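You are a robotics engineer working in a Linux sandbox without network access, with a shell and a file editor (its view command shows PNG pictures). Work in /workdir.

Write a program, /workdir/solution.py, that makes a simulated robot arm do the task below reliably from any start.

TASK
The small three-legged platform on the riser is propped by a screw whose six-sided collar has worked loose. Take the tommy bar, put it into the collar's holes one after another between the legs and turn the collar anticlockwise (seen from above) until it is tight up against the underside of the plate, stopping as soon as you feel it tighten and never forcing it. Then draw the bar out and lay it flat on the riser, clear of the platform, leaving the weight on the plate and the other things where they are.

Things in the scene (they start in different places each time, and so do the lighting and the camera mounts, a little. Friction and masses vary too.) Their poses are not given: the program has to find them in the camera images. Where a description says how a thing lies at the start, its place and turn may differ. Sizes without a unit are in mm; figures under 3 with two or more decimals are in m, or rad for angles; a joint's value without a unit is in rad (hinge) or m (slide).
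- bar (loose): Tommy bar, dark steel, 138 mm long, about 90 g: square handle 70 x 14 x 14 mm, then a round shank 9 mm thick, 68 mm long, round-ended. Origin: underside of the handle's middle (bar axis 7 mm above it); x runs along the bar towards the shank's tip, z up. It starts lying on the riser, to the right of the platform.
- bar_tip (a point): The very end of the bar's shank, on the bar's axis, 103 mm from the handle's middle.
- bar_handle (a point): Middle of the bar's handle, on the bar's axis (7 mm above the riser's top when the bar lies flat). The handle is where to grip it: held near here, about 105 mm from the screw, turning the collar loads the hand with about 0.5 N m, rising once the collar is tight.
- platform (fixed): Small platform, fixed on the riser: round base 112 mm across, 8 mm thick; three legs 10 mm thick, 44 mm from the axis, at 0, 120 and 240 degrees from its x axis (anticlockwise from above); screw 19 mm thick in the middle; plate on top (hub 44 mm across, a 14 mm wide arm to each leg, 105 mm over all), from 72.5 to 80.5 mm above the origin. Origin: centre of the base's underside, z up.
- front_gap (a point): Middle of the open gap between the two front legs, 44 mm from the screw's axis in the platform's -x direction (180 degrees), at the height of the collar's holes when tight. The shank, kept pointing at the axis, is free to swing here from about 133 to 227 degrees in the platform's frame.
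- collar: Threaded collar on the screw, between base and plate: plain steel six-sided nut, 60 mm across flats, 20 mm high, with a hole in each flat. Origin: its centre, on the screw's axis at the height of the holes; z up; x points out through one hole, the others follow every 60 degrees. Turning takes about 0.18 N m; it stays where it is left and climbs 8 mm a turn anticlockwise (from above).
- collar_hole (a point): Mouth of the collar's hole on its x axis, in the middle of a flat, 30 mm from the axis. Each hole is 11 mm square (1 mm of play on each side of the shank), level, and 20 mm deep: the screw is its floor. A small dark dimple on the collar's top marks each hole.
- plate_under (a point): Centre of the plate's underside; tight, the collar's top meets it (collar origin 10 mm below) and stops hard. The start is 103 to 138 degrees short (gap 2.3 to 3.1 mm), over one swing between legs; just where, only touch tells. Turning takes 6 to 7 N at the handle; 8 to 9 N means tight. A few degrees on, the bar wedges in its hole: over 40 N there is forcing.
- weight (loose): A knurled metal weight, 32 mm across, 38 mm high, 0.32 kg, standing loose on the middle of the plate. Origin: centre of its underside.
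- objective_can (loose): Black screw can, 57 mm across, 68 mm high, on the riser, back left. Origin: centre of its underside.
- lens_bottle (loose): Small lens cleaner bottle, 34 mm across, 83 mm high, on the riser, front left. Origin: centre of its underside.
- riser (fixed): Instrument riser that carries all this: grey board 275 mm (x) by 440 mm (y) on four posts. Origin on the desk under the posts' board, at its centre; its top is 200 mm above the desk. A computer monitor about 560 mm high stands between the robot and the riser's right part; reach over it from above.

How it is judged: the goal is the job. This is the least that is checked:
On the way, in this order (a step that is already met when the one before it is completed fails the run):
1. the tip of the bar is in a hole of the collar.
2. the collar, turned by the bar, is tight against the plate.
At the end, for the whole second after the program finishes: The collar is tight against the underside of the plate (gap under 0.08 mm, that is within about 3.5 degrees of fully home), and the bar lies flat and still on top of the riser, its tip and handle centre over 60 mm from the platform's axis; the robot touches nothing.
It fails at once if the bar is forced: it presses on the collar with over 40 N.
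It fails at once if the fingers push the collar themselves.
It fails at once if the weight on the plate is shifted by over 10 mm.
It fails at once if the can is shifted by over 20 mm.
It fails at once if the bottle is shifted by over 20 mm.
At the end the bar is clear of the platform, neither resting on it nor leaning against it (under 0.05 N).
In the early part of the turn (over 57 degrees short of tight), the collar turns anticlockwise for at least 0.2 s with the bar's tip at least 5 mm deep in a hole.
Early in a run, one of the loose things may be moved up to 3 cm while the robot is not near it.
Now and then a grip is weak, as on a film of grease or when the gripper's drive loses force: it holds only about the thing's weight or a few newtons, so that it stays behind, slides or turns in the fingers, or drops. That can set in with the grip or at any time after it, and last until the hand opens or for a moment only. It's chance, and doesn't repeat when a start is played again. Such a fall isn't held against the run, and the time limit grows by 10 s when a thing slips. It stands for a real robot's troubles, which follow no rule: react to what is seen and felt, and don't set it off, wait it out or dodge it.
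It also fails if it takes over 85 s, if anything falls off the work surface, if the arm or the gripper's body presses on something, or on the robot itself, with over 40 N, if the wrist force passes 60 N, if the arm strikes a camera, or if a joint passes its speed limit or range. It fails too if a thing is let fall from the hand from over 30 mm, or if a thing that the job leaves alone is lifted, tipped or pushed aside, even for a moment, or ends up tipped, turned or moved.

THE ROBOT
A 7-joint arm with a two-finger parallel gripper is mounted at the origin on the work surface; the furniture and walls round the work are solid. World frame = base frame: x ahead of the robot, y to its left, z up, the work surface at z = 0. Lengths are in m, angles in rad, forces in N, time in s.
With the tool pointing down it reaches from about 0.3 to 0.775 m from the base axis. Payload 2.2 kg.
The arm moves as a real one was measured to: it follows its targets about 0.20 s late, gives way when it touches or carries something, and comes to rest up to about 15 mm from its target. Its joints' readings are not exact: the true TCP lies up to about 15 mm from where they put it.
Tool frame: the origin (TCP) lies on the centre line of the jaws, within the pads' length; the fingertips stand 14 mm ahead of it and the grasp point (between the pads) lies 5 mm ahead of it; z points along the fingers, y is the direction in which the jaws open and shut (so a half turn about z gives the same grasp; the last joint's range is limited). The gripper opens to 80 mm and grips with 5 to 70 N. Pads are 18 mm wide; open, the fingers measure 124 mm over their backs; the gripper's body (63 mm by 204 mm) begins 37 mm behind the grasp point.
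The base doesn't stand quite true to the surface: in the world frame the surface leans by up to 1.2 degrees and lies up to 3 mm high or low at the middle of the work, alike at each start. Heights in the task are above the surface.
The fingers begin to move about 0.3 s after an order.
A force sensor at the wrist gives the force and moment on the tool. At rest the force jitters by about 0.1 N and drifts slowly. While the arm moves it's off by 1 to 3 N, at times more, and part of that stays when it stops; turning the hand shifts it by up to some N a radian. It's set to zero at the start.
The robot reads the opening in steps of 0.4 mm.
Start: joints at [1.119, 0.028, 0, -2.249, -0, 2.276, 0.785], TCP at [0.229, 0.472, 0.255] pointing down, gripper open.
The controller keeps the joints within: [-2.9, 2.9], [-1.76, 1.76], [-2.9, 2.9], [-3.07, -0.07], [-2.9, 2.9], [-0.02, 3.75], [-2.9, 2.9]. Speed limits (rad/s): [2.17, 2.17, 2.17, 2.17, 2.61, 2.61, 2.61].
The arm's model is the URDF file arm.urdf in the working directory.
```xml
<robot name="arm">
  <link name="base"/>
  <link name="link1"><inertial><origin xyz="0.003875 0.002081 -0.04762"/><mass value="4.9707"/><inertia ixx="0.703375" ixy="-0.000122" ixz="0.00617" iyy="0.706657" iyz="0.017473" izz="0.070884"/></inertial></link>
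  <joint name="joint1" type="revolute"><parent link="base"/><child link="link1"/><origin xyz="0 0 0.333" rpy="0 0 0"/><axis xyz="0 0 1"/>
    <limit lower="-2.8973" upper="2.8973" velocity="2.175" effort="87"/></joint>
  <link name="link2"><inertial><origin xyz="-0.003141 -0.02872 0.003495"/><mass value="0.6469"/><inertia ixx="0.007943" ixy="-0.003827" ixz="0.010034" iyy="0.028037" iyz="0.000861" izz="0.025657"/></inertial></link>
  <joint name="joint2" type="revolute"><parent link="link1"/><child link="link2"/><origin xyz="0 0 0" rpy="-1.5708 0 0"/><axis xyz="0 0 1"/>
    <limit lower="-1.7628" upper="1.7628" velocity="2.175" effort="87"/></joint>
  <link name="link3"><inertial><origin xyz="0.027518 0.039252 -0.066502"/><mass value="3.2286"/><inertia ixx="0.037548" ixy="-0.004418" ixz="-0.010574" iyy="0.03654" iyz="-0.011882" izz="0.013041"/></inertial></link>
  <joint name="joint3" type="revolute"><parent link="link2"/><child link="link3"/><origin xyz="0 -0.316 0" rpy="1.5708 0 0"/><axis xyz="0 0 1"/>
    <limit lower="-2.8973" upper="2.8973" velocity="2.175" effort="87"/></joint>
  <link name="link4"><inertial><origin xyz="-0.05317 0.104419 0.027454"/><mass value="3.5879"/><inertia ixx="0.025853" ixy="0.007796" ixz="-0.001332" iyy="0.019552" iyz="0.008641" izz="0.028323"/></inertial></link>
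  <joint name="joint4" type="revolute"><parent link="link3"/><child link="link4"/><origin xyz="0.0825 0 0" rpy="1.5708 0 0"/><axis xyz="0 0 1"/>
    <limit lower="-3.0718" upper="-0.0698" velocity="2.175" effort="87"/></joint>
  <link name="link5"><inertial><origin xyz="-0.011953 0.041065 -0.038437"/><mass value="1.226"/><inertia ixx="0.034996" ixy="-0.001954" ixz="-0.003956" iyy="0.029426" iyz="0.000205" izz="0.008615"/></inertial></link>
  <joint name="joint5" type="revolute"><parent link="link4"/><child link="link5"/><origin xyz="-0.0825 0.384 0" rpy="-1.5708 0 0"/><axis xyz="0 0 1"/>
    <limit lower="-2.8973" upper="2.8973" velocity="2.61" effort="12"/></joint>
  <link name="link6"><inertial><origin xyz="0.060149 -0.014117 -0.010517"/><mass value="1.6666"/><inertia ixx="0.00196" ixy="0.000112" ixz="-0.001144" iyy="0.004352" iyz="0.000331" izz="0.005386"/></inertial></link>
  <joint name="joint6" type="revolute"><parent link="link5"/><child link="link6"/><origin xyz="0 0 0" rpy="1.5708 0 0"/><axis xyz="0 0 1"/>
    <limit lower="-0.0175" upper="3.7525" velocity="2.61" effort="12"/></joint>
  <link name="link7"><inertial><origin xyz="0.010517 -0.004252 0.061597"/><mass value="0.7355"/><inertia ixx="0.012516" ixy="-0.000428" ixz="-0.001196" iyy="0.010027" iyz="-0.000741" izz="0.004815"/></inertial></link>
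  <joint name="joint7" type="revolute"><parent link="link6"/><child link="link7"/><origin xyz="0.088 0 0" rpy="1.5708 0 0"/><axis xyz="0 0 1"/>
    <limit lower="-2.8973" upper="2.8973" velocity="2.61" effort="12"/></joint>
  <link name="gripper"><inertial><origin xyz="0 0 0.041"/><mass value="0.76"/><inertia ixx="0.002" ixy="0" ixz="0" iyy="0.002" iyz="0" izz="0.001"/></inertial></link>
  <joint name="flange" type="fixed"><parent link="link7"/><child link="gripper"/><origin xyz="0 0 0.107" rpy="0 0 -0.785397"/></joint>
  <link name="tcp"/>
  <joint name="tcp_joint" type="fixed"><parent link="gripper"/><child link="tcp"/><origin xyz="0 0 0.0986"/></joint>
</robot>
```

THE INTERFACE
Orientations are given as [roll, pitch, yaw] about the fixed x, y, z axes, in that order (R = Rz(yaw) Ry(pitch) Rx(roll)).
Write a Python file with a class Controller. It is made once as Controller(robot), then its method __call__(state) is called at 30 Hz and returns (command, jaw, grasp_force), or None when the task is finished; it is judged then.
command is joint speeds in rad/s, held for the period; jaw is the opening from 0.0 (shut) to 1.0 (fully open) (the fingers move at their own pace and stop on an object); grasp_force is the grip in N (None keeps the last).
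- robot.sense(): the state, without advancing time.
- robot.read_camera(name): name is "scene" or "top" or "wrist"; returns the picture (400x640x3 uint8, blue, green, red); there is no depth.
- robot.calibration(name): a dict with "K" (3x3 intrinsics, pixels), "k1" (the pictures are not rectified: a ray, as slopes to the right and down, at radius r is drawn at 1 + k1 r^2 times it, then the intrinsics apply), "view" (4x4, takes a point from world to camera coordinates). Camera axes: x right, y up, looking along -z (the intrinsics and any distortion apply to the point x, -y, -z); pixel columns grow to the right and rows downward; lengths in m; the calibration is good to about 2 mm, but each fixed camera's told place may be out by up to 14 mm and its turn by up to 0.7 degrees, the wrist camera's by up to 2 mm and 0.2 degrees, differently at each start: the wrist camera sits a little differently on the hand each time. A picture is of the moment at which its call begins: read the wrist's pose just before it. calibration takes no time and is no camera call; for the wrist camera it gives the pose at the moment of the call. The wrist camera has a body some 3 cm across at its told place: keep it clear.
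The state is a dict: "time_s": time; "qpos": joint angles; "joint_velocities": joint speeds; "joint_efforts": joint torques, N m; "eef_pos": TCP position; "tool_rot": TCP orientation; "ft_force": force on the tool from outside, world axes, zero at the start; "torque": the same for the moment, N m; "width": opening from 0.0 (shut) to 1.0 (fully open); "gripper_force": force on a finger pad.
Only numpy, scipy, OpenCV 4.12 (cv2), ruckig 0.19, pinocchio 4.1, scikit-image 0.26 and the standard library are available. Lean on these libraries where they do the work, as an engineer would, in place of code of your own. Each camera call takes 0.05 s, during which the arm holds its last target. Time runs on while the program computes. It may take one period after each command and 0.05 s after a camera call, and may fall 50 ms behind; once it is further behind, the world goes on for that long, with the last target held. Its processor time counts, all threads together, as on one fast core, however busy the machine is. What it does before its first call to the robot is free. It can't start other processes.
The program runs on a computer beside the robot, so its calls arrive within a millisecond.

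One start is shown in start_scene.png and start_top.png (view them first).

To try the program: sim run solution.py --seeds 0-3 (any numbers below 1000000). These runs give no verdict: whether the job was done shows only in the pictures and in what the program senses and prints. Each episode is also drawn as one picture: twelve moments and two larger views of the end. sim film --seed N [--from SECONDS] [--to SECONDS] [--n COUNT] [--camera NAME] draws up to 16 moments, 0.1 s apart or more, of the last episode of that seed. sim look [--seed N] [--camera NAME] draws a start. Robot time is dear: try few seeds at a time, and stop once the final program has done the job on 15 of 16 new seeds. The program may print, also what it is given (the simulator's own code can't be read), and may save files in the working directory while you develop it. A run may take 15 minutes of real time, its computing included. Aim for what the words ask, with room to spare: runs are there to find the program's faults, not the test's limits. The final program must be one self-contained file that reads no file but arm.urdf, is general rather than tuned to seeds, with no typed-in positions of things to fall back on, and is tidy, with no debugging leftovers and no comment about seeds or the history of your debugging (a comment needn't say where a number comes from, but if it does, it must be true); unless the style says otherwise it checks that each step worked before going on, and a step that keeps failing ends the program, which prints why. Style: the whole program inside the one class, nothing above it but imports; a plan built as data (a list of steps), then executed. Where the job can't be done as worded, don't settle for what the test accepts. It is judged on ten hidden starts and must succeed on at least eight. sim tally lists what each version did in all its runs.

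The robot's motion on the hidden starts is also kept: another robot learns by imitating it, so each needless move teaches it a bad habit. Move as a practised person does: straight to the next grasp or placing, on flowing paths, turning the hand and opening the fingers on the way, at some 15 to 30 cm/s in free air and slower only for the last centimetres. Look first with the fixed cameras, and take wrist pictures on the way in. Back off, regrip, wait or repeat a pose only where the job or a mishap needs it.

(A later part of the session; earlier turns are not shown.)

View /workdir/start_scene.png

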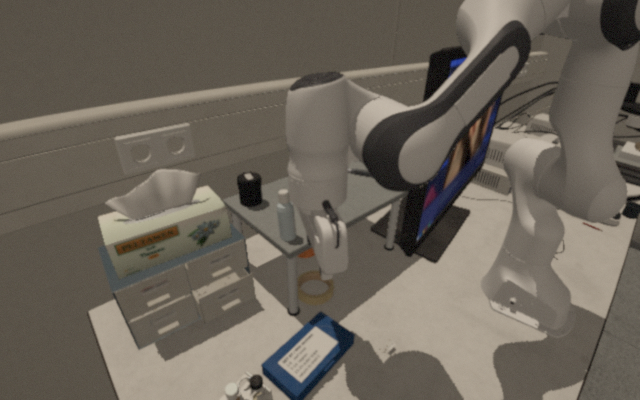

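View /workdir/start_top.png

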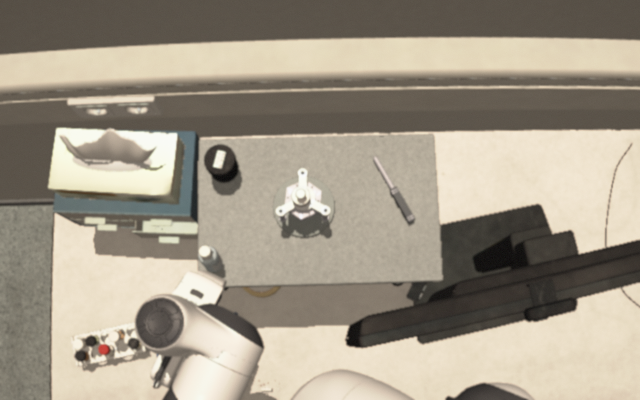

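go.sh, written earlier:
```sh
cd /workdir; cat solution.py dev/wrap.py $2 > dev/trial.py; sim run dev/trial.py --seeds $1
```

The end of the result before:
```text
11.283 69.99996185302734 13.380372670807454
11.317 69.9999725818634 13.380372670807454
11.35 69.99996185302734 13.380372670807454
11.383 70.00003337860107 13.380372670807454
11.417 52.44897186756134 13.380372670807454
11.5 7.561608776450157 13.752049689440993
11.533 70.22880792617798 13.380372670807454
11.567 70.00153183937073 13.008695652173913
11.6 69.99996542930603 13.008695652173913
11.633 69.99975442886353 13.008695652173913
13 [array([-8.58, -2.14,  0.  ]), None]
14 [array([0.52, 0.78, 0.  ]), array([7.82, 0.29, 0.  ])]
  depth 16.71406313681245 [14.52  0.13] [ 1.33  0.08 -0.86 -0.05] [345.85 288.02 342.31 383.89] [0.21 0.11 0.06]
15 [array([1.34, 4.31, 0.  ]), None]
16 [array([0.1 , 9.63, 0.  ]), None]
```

```bash
cd /workdir && cat > dev/a24.py <<'E'
from dev.show import *
from solution import Controller
np.set_printoptions(precision=0,suppress=True,linewidth=200)
c=Controller(None)
for xy,yaw in (((.443,.276),-.14),((.442,.229),-.12),((.471,.254),-.08),((.44,.21),.1),((.49,.22),.15)):
    c.cal=np.r_[np.zeros(15),*xy,.2,yaw,0];c.monitor=np.array([.218,.191])-xy,np.array([.09,-.996]);c.goal=dict(hold=c._hold_at(.015));c._choose_swing()
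    H=np.linspace(c.first_heading,c.last_heading,9);print(xy,np.degrees(c.lean),np.degrees(H))
    for back,pitch in ((.04,0),(.0105,7),(.0105,12),(.025,7)):
        print('   ',back,pitch,1e3*np.array([c._monitor_room(c._pose({**c.goal,**c._at_hole(h,back),'pitch':np.radians(pitch)})) for h in np.repeat(H,2)])[1::2])
E
python -m dev.a24
```

```text
(0.443, 0.276) 24.000000000000004 [-50. -40. -29. -19.  -8.   2.  13.  23.  34.]
    0.04 0 [106.  80.  58.  44.  44.  49.  57.  45.  19.]
    0.0105 7 [101.  80.  65.  58.  61.  68.  63.  43.  20.]
    0.0105 12 [102.  80.  63.  54.  56.  61.  57.  36.  12.]
    0.025 7 [104.  80.  60.  48.  48.  54.  60.  38.  14.]
(0.442, 0.229) 35.0 [-49. -39. -29. -20. -10.  -0.  10.  19.  29.]
    0.04 0 [65. 44. 30. 26. 33. 41. 47. 40. 15.]
    0.0105 7 [65. 51. 39. 25. 33. 47. 51. 37. 13.]
    0.0105 12 [65. 49. 40. 25. 30. 42. 45. 31.  8.]
    0.025 7 [65. 46. 34. 26. 32. 45. 48. 34. 10.]
(0.471, 0.254) 35.0 [-47. -36. -26. -16.  -6.   5.  15.  25.  35.]
    0.04 0 [98. 77. 63. 57. 68. 76. 72. 44. 14.]
    0.0105 7 [100.  83.  63.  57.  69.  78.  70.  44.  17.]
    0.0105 12 [99. 83. 62. 53. 62. 70. 61. 35.  9.]
    0.025 7 [98. 80. 63. 54. 65. 74. 65. 37.  9.]
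(0.44, 0.21) 35.0 [-36. -28. -20. -12.  -4.   4.  12.  20.  28.]
    0.04 0 [28. 21. 11. 16. 28. 38. 37. 23.  4.]
    0.0105 7 [36. 21. 10. 14. 25. 34. 33. 20.  1.]
    0.0105 12 [37. 23. 10. 12. 21. 28. 27. 15. -3.]
    0.025 7 [31. 23. 10. 13. 23. 32. 31. 18. -0.]
(0.49, 0.22) 0.0 [-33. -23. -12.  -2.   9.  19.  30.  40.  51.]
    0.04 0 [63. 43. 25. 10.  1.  0.  9. 23. 40.]
    0.0105 7 [64. 45. 27. 12.  4.  4. 12. 25. 42.]
    0.0105 12 [ 62.  39.  18.   0. -12. -12.  -2.  12.  31.]
    0.025 7 [ 62.  40.  19.   1. -10. -10.  -0.  15.  33.]
```

```bash
cd /workdir && cat > dev/a25.py <<'E'
from dev.show import *
from solution import Controller
np.set_printoptions(precision=0,suppress=True,linewidth=200)
c=Controller(None)
for xy,yaw in (((.49,.22),.15),((.53,.22),.15),((.45,.22),.15)):
    c.cal=np.r_[np.zeros(15),*xy,.2,yaw,0];c.monitor=np.array([.218,.191])-xy,np.array([.09,-.996]);c.goal=dict(hold=c._hold_at(.015));c._choose_swing()
    H=yaw+np.linspace(-1,1,11)*c.HALF_SWING;print(xy,np.degrees([c.lean,c.first_heading,c.last_heading]),np.degrees(H))
    for lean in (0,12,24,35):
        r=[];r2=[]
        for h in H:
            P=c._pose({**c.goal,**c._at_hole(h,.04),'lean':np.radians(lean)});c._monitor_room(P);r.append(c._monitor_room(P));r2.append(clr(c.posture).min())
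        print('   ',lean,1e3*np.array(r),1e3*np.array(r2))
E
python -m dev.a25; cat dev/col.py
```

```text
(0.49, 0.22) [  0. -33.  51.] [-33. -25. -17.  -8.   0.   9.  17.  25.  34.  42.  51.]
    0 [63. 47. 32. 18.  7.  1. -0.  5. 15. 26. 40.] [54. 38. 23.  9. -1. -5. -2.  4. 13. 24. 32.]
    12 [63. 47. 35. 29. 23. 16.  5. -4. -8. -3.  6.] [ 54.  38.  26.  20.  14.   7.  -3. -11. -10.  -4.   4.]
    24 [ 63.  47.  39.  40.  42.  37.  23.   4. -13. -24. -24.] [ 54.  38.  30.  31.  33.  28.  15.  -5. -22. -30. -25.]
    35 [ 63.  47.  42.  51.  59.  57.  42.  17.  -7. -28. -42.] [ 54.  38.  33.  41.  50.  50.  36.  12. -12. -34. -48.]
(0.53, 0.22) [  0. -33.  51.] [-33. -25. -17.  -8.   0.   9.  17.  25.  34.  42.  51.]
    0 [91. 75. 62. 50. 42. 38. 39. 45. 55. 47. 37.] [82. 67. 54. 43. 36. 35. 38. 44. 52. 45. 36.]
    12 [91. 75. 65. 59. 54. 47. 38. 32. 32. 37. 46.] [82. 67. 57. 51. 46. 39. 32. 28. 30. 36. 44.]
    24 [91. 75. 68. 68. 68. 61. 47. 31. 19. 14. 17.] [82. 67. 60. 60. 59. 52. 38. 22. 12. 11. 16.]
    35 [91. 75. 71. 77. 82. 77. 60. 36. 15.  0. -4.] [82. 67. 62. 68. 73. 68. 50. 26.  6. -7. -7.]
(0.45, 0.22) [ 35. -33.  31.] [-33. -25. -17.  -8.   0.   9.  17.  25.  34.  42.  51.]
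    0 [ 38.  27.  11.  -4. -19. -31. -38. -36. -26. -14.   0.] [ 34.  20.   4. -11. -26. -40. -43. -37. -28. -17.  -3.]
    12 [ 38.  27.  15.   8.   3.  -4. -16. -32. -44. -44. -35.] [ 34.  20.   8.   2.  -3.  -9. -21. -37. -51. -45. -37.]
    24 [ 38.  27.  19.  21.  25.  24.  13.  -7. -27. -46. -62.] [ 34.  20.  12.  15.  20.  20.  11.  -8. -28. -47. -65.]
    35 [ 38.  27.  22.  33.  45.  48.  37.  15.  -6. -26. -43.] [ 34.  20.  15.  26.  40.  45.  34.  14. -10. -32. -49.]
from dev.u import *
import pinocchio as pin
from scipy.optimize import minimize
from scipy.spatial.transform import Rotation as Ro
m=pin.buildModelFromUrdf('arm.urdf');D=m.createData();F=m.getFrameId('tcp')
S={2:[(0,0,.03,.06),(0,0,.08,.06),(0,-.12,0,.06),(0,-.17,0,.06)],
3:[(0,0,-.06,.055),(0,0,-.1,.06),(.08,.06,0,.055),(.08,.02,0,.055),(.04,.03,-.03,.055)],
4:[(0,0,.02,.055),(0,0,.06,.055),(-.08,.095,0,.056),(-.08,.06,0,.055),(-.04,.03,.03,.055)],
5:[(0,.055,0,.055),(0,.075,0,.055),(0,0,-.26,.055),(0,0,-.225,.055),(0,.035,-.18,.047),(0,.07,-.14,.035),(0,.08,-.11,.035),(0,.085,-.08,.035),(0,.085,-.05,.04)],
6:[(0,0,.012,.05),(0,0,-.02,.05),(.088,.035,0,.047),(.088,-.01,0,.047)],
7:[(0,0,.07,.05),(.04,.04,.085,.035)]+[(s*.7071,s*.7071,.14,.035) for s in (-.075,-.035,0,.035,.075)]}
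def sph(q):
    pin.framesForwardKinematics(m,D,q)
    return np.vstack([np.c_[np.array(v)[:,:3]@D.oMi[j].rotation.T+D.oMi[j].translation,np.array(v)[:,3]] for j,v in S.items()])
a=np.radians(9); u=np.array([np.sin(a),-np.cos(a),0]); n=np.array([np.cos(a),np.sin(a),0]); o=np.array([.197,.208,0])
def box(P,lo,hi):
    L=(P-o)@np.c_[u,n,[0,0,1]]; d=np.maximum(np.array(lo)-L,L-np.array(hi))
    return np.linalg.norm(np.maximum(d,0),axis=1)+np.minimum(d.max(1),0)
def clr(q):
    s=sph(q); return np.minimum(box(s[:,:3],(0,0,.1),(.7,.038,.565)),box(s[:,:3],(.12,0,.1),(.6,.063,.5)))-s[:,3]
def Rt(yaw,pitch,roll=0): return Ro.from_euler('ZYX',[yaw,-pitch,np.pi+roll]).as_matrix()
lo=m.lowerPositionLimit+.1;hi=m.upperPositionLimit-.1
def best(p,R,N=12,q0=None):
    out=[];rg=np.random.default_rng(0)
    def eq(x):
        pin.framesForwardKinematics(m,D,x[:7]);T=D.oMf[F]
        return np.r_[T.translation-p,pin.log3(R.T@T.rotation)]
    for i in range(N):
        q=np.clip(np.array([1.1,.3,0,-2,0,2.2,.8])+rg.normal(size=7)*.7,lo,hi) if q0 is None else q0
        r=minimize(lambda x:-x[7],np.r_[q,0],method='SLSQP',bounds=list(zip(lo,hi))+[(-1,.2)],constraints=[dict(type='eq',fun=eq),dict(type='ineq',fun=lambda x:clr(x[:7])-x[7])],options=dict(maxiter=80))
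        if np.abs(eq(r.x)).max()<1e-4: out.append((clr(r.x[:7]).min(),r.x[:7]))
    return max(out,key=lambda t:t[0]) if out else None
if __name__=='__main__':
    d=pickle.load(open(glob.glob('dev/probe_*.pkl')[0],'rb'))
    s=sph(d['st']['qpos']);ims=[]
    for k in('scene','top'):
        im=cv2.resize(d[k][0],None,fx=2,fy=2);c=d[k][1]
        for p in s:
            uv=proj(c,p[:3])[0]*2; z=-(c['view']@np.r_[p[:3],1])[2]
            cv2.circle(im,tuple(uv.astype(int)),int(2*c['K'][0,0]*p[3]/z),(0,255,0),1)
        ims.append(im)
    cv2.imwrite('dev/t.png',np.vstack(ims))
    for flip in (0,np.pi):
      for pit in (-30,-15,0,15,30):
        print(flip,pit,best(np.array([.436,.089,.212]),Rt(.3,np.radians(pit))@Ro.from_euler('z',flip).as_matrix()))
    for ang in (130,155,180,205,230):
      for pit in (-15,0,15,30):
        t=np.radians(ang)
        print(ang,pit,best(np.array([.485+.11*np.cos(t),.263+.11*np.sin(t),.267]),Rt(t-np.pi,np.radians(pit)),5))
```

```bash
cd /workdir && cat > dev/e4.py <<'E'
from dev.ed import Ed
e=Ed()
e.rep("import approx_fprime","import approx_fprime, least_squares")
e.rep("TIP_OUT, TIP_IN, TIP_HOME = 0.040, 0.015, 0.0105","TIP_OUT, TIP_IN = 0.040, 0.015")
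e.rep("    RISE_PER_RAD =","    HOLE_DEPTH, HOLE_PLAY = 0.020, 0.001\n    RISE_PER_RAD =")
e.rep("merit = min(room, 0.012) +","merit = 2 * min(room, 0.012) +")
e.between("    def _hanging(self","    def _level_bar",'''    def _hanging(self, depth, pitch, askew=0.0):
        """The coordinates of a bar that rests on the lower edge of the hole's mouth."""
        mouth = self.axis + [0, 0, self._hole_height() - self.HOLE_PLAY] - self.MOUTH_RADIUS * self._ahead(self.hole)
        aim = mouth + self.MOUTH_RADIUS * pin.rpy.rpyToMatrix(0, -pitch, self.hole + askew)[:, 0]
        return dict(aim=aim, heading=self.hole + askew, back=self.MOUTH_RADIUS - depth, pitch=pitch)

    def _hang_up(self):
        """Pushes the slipping bar home and lowers its handle, held lightly, until the hole bears it."""
        slid = yield from self._slid()
        if self.width < 0.011:
            return
        home = self.HOLE_DEPTH + 0.003 - slid
        if self._depth() + slid > 0.004:
            self.grip_force = self.LIGHT_GRIP
            yield from self._until(self._move(0.7, **self._hanging(home, 0.0)))
            slid = yield from self._slid()
        if self._depth() + slid < 0.01:
            self.grip_force = self.GRIP_FORCE
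            yield from self._until(self._move(0.7, back=self.TIP_OUT + max(slid, 0)) - 0.2)
            self.touching, self.hole = False, None
            raise self.Slip("the bar is loose in the fingers, outside the hole")
        yield from self._until(self._move(0.7, **self._hanging(home, self.SAG)) - 0.2)

    def _see_hanging(self, view):
        """The depth, pitch and skew of the bar that hangs in the hole, from its handle's stripes, or None."""
        stripes = np.array([[end * self.HANDLE_TO_STRIPES - self.HANDLE_TO_TIP, 0, self.BAR_HALF] for end in (1, -1)])

        def frame(x):
            return self._pose({**self.goal, **self._hanging(*x)}) * self._held(self.goal["hold"])

        def pixels(x, shifts=0.0):
            return self._project(view._replace(from_work=view.from_work * frame(x)), stripes + shifts).ravel()

        x = np.array([self.HOLE_DEPTH, self.SAG, 0])
        for reach in (0.02, 0.005):
            shifts = [self._find_stripes(view, frame(x), end, reach, 0.6 * reach) for end in (1, -1)]
            if any(shift is None for shift in shifts):
                return None
            seen = pixels(x, np.array(shifts))
            x = least_squares(lambda x: pixels(x) - seen, x, x_scale=[0.001, 0.02, 0.02], max_nfev=6).x
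        return x if 0.004 < x[0] < self.HOLE_DEPTH + 0.005 and -0.1 < x[1] < 0.45 else None

    def _reach_hanging(self):
        """Looks at the bar that hangs in the hole and sets the open hand astride its handle."""
        self.touching = False
        end = self._move(0.6, **self._hanging(self.HOLE_DEPTH, 0.7 * self.SAG), hold=self._hold_at(0.0))
        yield from self._until(end + 0.1)
        found = self._see_hanging((yield from self._look()))
        if found is None:
            self.hole = None
            raise self.Mishap("the bar does not hang in the hole")
        yield from self._until(self._move(0.7, **self._hanging(*found), hold=self._hold_at(self.GRIP_AHEAD)) - 0.1)
        self.zero = self.load - [0, 0, self.BAR_WEIGHT, 0, 0, 0]

''')
e.rep("    HALF_SWING =","    SAG = np.radians(11)\n    HALF_SWING =")
e.rep('''            "slipped in the hole": [self._hang_up, self._let_go, self._reach_hanging, self._grip, self._level_bar,
                                    self._turn, self._withdraw, *rest],
''','''            "slipped in the hole": [self._hang_up, *regrip],
            "left in the hole": regrip,
''')
e.rep("        afresh = ending","        regrip = [self._let_go, self._reach_hanging, self._grip, self._level_bar, *swing[1:], *rest]\n        afresh = ending")
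e.rep('''        if step == self._grip:
            return "weak at once" if slip and holding else "lost"
''','''        if step == self._grip and self.hole is not None:
            return "left in the hole"
        if step == self._grip:
            return "weak at once" if slip and holding else "lost"
''')
e.rep('''        end = self._move(1.45, **self._at_hole(self._next_hole(), self.TIP_OUT), **self._latest())
        yield from self._until(end - 0.15)
''','''        end = self._move(1.45, **self._at_hole(self._next_hole(), self.TIP_OUT), **self._latest())
        yield from self._until(end - 0.45)
        yield from self._check_hold()
        yield from self._until(end - 0.15)
''')
e.rep("abs(shift[0]) < 0.0006","abs(shift[0]) < 0.00055")
e.save()
e=Ed('dev/wrap.py');e.rep("    def _see_bar",'''    def _see_hanging(s,v):
        r=Base._see_hanging(s,v);print('   hanging',r if r is None else (r*[1e3,57.3,57.3]).round(1));return r
    def _see_bar''');e.save()
E
python -m dev.e4; sh dev/go.sh 14 dev/hA.py && python -m dev.show 8 10 60
```

```text
seed 14: ran (42.25 s)
  peaks (forces smoothed over 0.04 s; joint_speed as a share of its limit): {'wrist_N': 10.57, 'joint_speed': 0.74}
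  printed:
       see_bar 3.4 True [  -4.2 -211.9    7. ] 31.4 room 116
       see_bar 4.2 True [  -4.  -212.5    6.8] 31.1 room 117
       >>> weak ('_reach', 1.0) 4.4
    grip: the fingers do not grip the handle firmly; recovering.
       >>> weak ('_turn', 1.4) 12.8
    turn: the fingers have lost their hold on the handle; recovering.
       hanging [21.3  9.8 -0.5]
       >>> weak ('_change_hole', 0.6) 21.3
    change_hole: the grip has gone weak; recovering.
       see_bar 25.8 True [  -4.  -213.3    6.5] 31.6 room 117
       see_bar 26.5 False [  -4.  -213.3    6.5] 31.6 room 117
       see_bar 26.9 True [  -4.1 -213.2    6.5] 31.8 room 117
       see_bar 40.9 True [  -3.4 -212.6    6.5] 30.9 room 118
    Done: the collar is tight after 119 degrees and the bar is laid down.
    0.0_survey(0) 0.1_set_out(0) 3.4_reach(0) 5.2_grip(0) 6.5_let_go(0) 7.0_grip(0) 7.5_carry(0) 10.3_insert(0) 11.4_turn(-0) 12.9_hang_up(19) 14.2_let_go(13) 14.6_reach_hanging(13) 15.9_grip(13) 16.5_level_bar(13) 17.2_turn(13) 20.0_withdraw(66) 20.7_change_hole(66) 21.6_lay_down(66) 25.8_reach(66) 28.1_grip(66) 28.8_carry(66) 31.5_insert(66) 32.6_turn(66) 36.4_withdraw(119) 37.0_lay_down(119) 40.9_check_end(119) 40.9_check_end(119)
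    shifts 8.0:0.00,0.18 9.2:0.00,0.14 9.7:0.01,0.13 11.4:0.01,0.07 12.9:0.69,1.82 13.7:0.77,0.15 20.0:0.02,0.30 20.7:0.04,0.09 29.2:-0.01,0.20 30.4:-0.00,0.13 30.9:0.00,0.11 32.6:0.00,0.05 36.4:0.01,0.13 37.0:-0.00,-0.06
    collar 2.5:0[-17.8,-18.1,-17.7,-17.7,-19.7] 2.8:-18[-0.1,0.3,0.3,-1.7] 3.0:-18[0.2,-0.1,0.5,1.5,-0.2] 3.2:-18[0.2,-0.3,-0.2,0.4,0.4,0.4] 8.0:-18[] 9.2:-18[-0.0,0.1,0.3,0.3] 9.7:-18[0.2] 11.4:*-18[0.1,-0.0,0.1] 12.9:*1[-5.7] 13.7:*-5[0.3] 20.0:*-10[-1.5,-1.6,-1.6] 20.7:*-12[] 29.2:-12[] 30.4:-12[0.0,0.2,-0.2,0.3] 30.9:-12[0.0] 32.6:*-12[-0.1,-0.3,0.5] 36.4:*-15[-3.6,-3.6,-3.7] 37.0:*-19[]
    hold [88.  -0.3 10.5 -0.1  0. ] cal [  0.5   1.   -1.4   0.8   0.7  -0.1   0.2   1.2  -1.    0.4  -1.8  -0.5  -1.9  -0.6   0.1   0.8 -14.6   1.6  -6.4  -4.1] [451.1 323.6 201.6]
    innov 2.3:3/61.4 2.5:3/9.1 2.8:3/5.2 3.0:3/1.5 3.2:3/1.3 9.2:2/2.3 9.7:1/1.0 11.4:1/4.3 12.9:2/4.6 13.7:2/0.8 20.0:1/1.4 20.7:1/1.3 30.4:2/0.4 30.9:1/9.3 32.6:1/0.7 36.4:1/0.8 37.0:1/1.5
    swing [  0.  -30.8  53.2] loose {'can': array([ 80., 100.]), 'bottle': array([-88., 126.])} monitor [217.8 190.7] [  9.  -99.6]
    saved 8
seed 14 drawn, picture: /workdir/pics/film_11_14.png
1 run
```

View /workdir/dev/t.png

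View /workdir/dev/w.png

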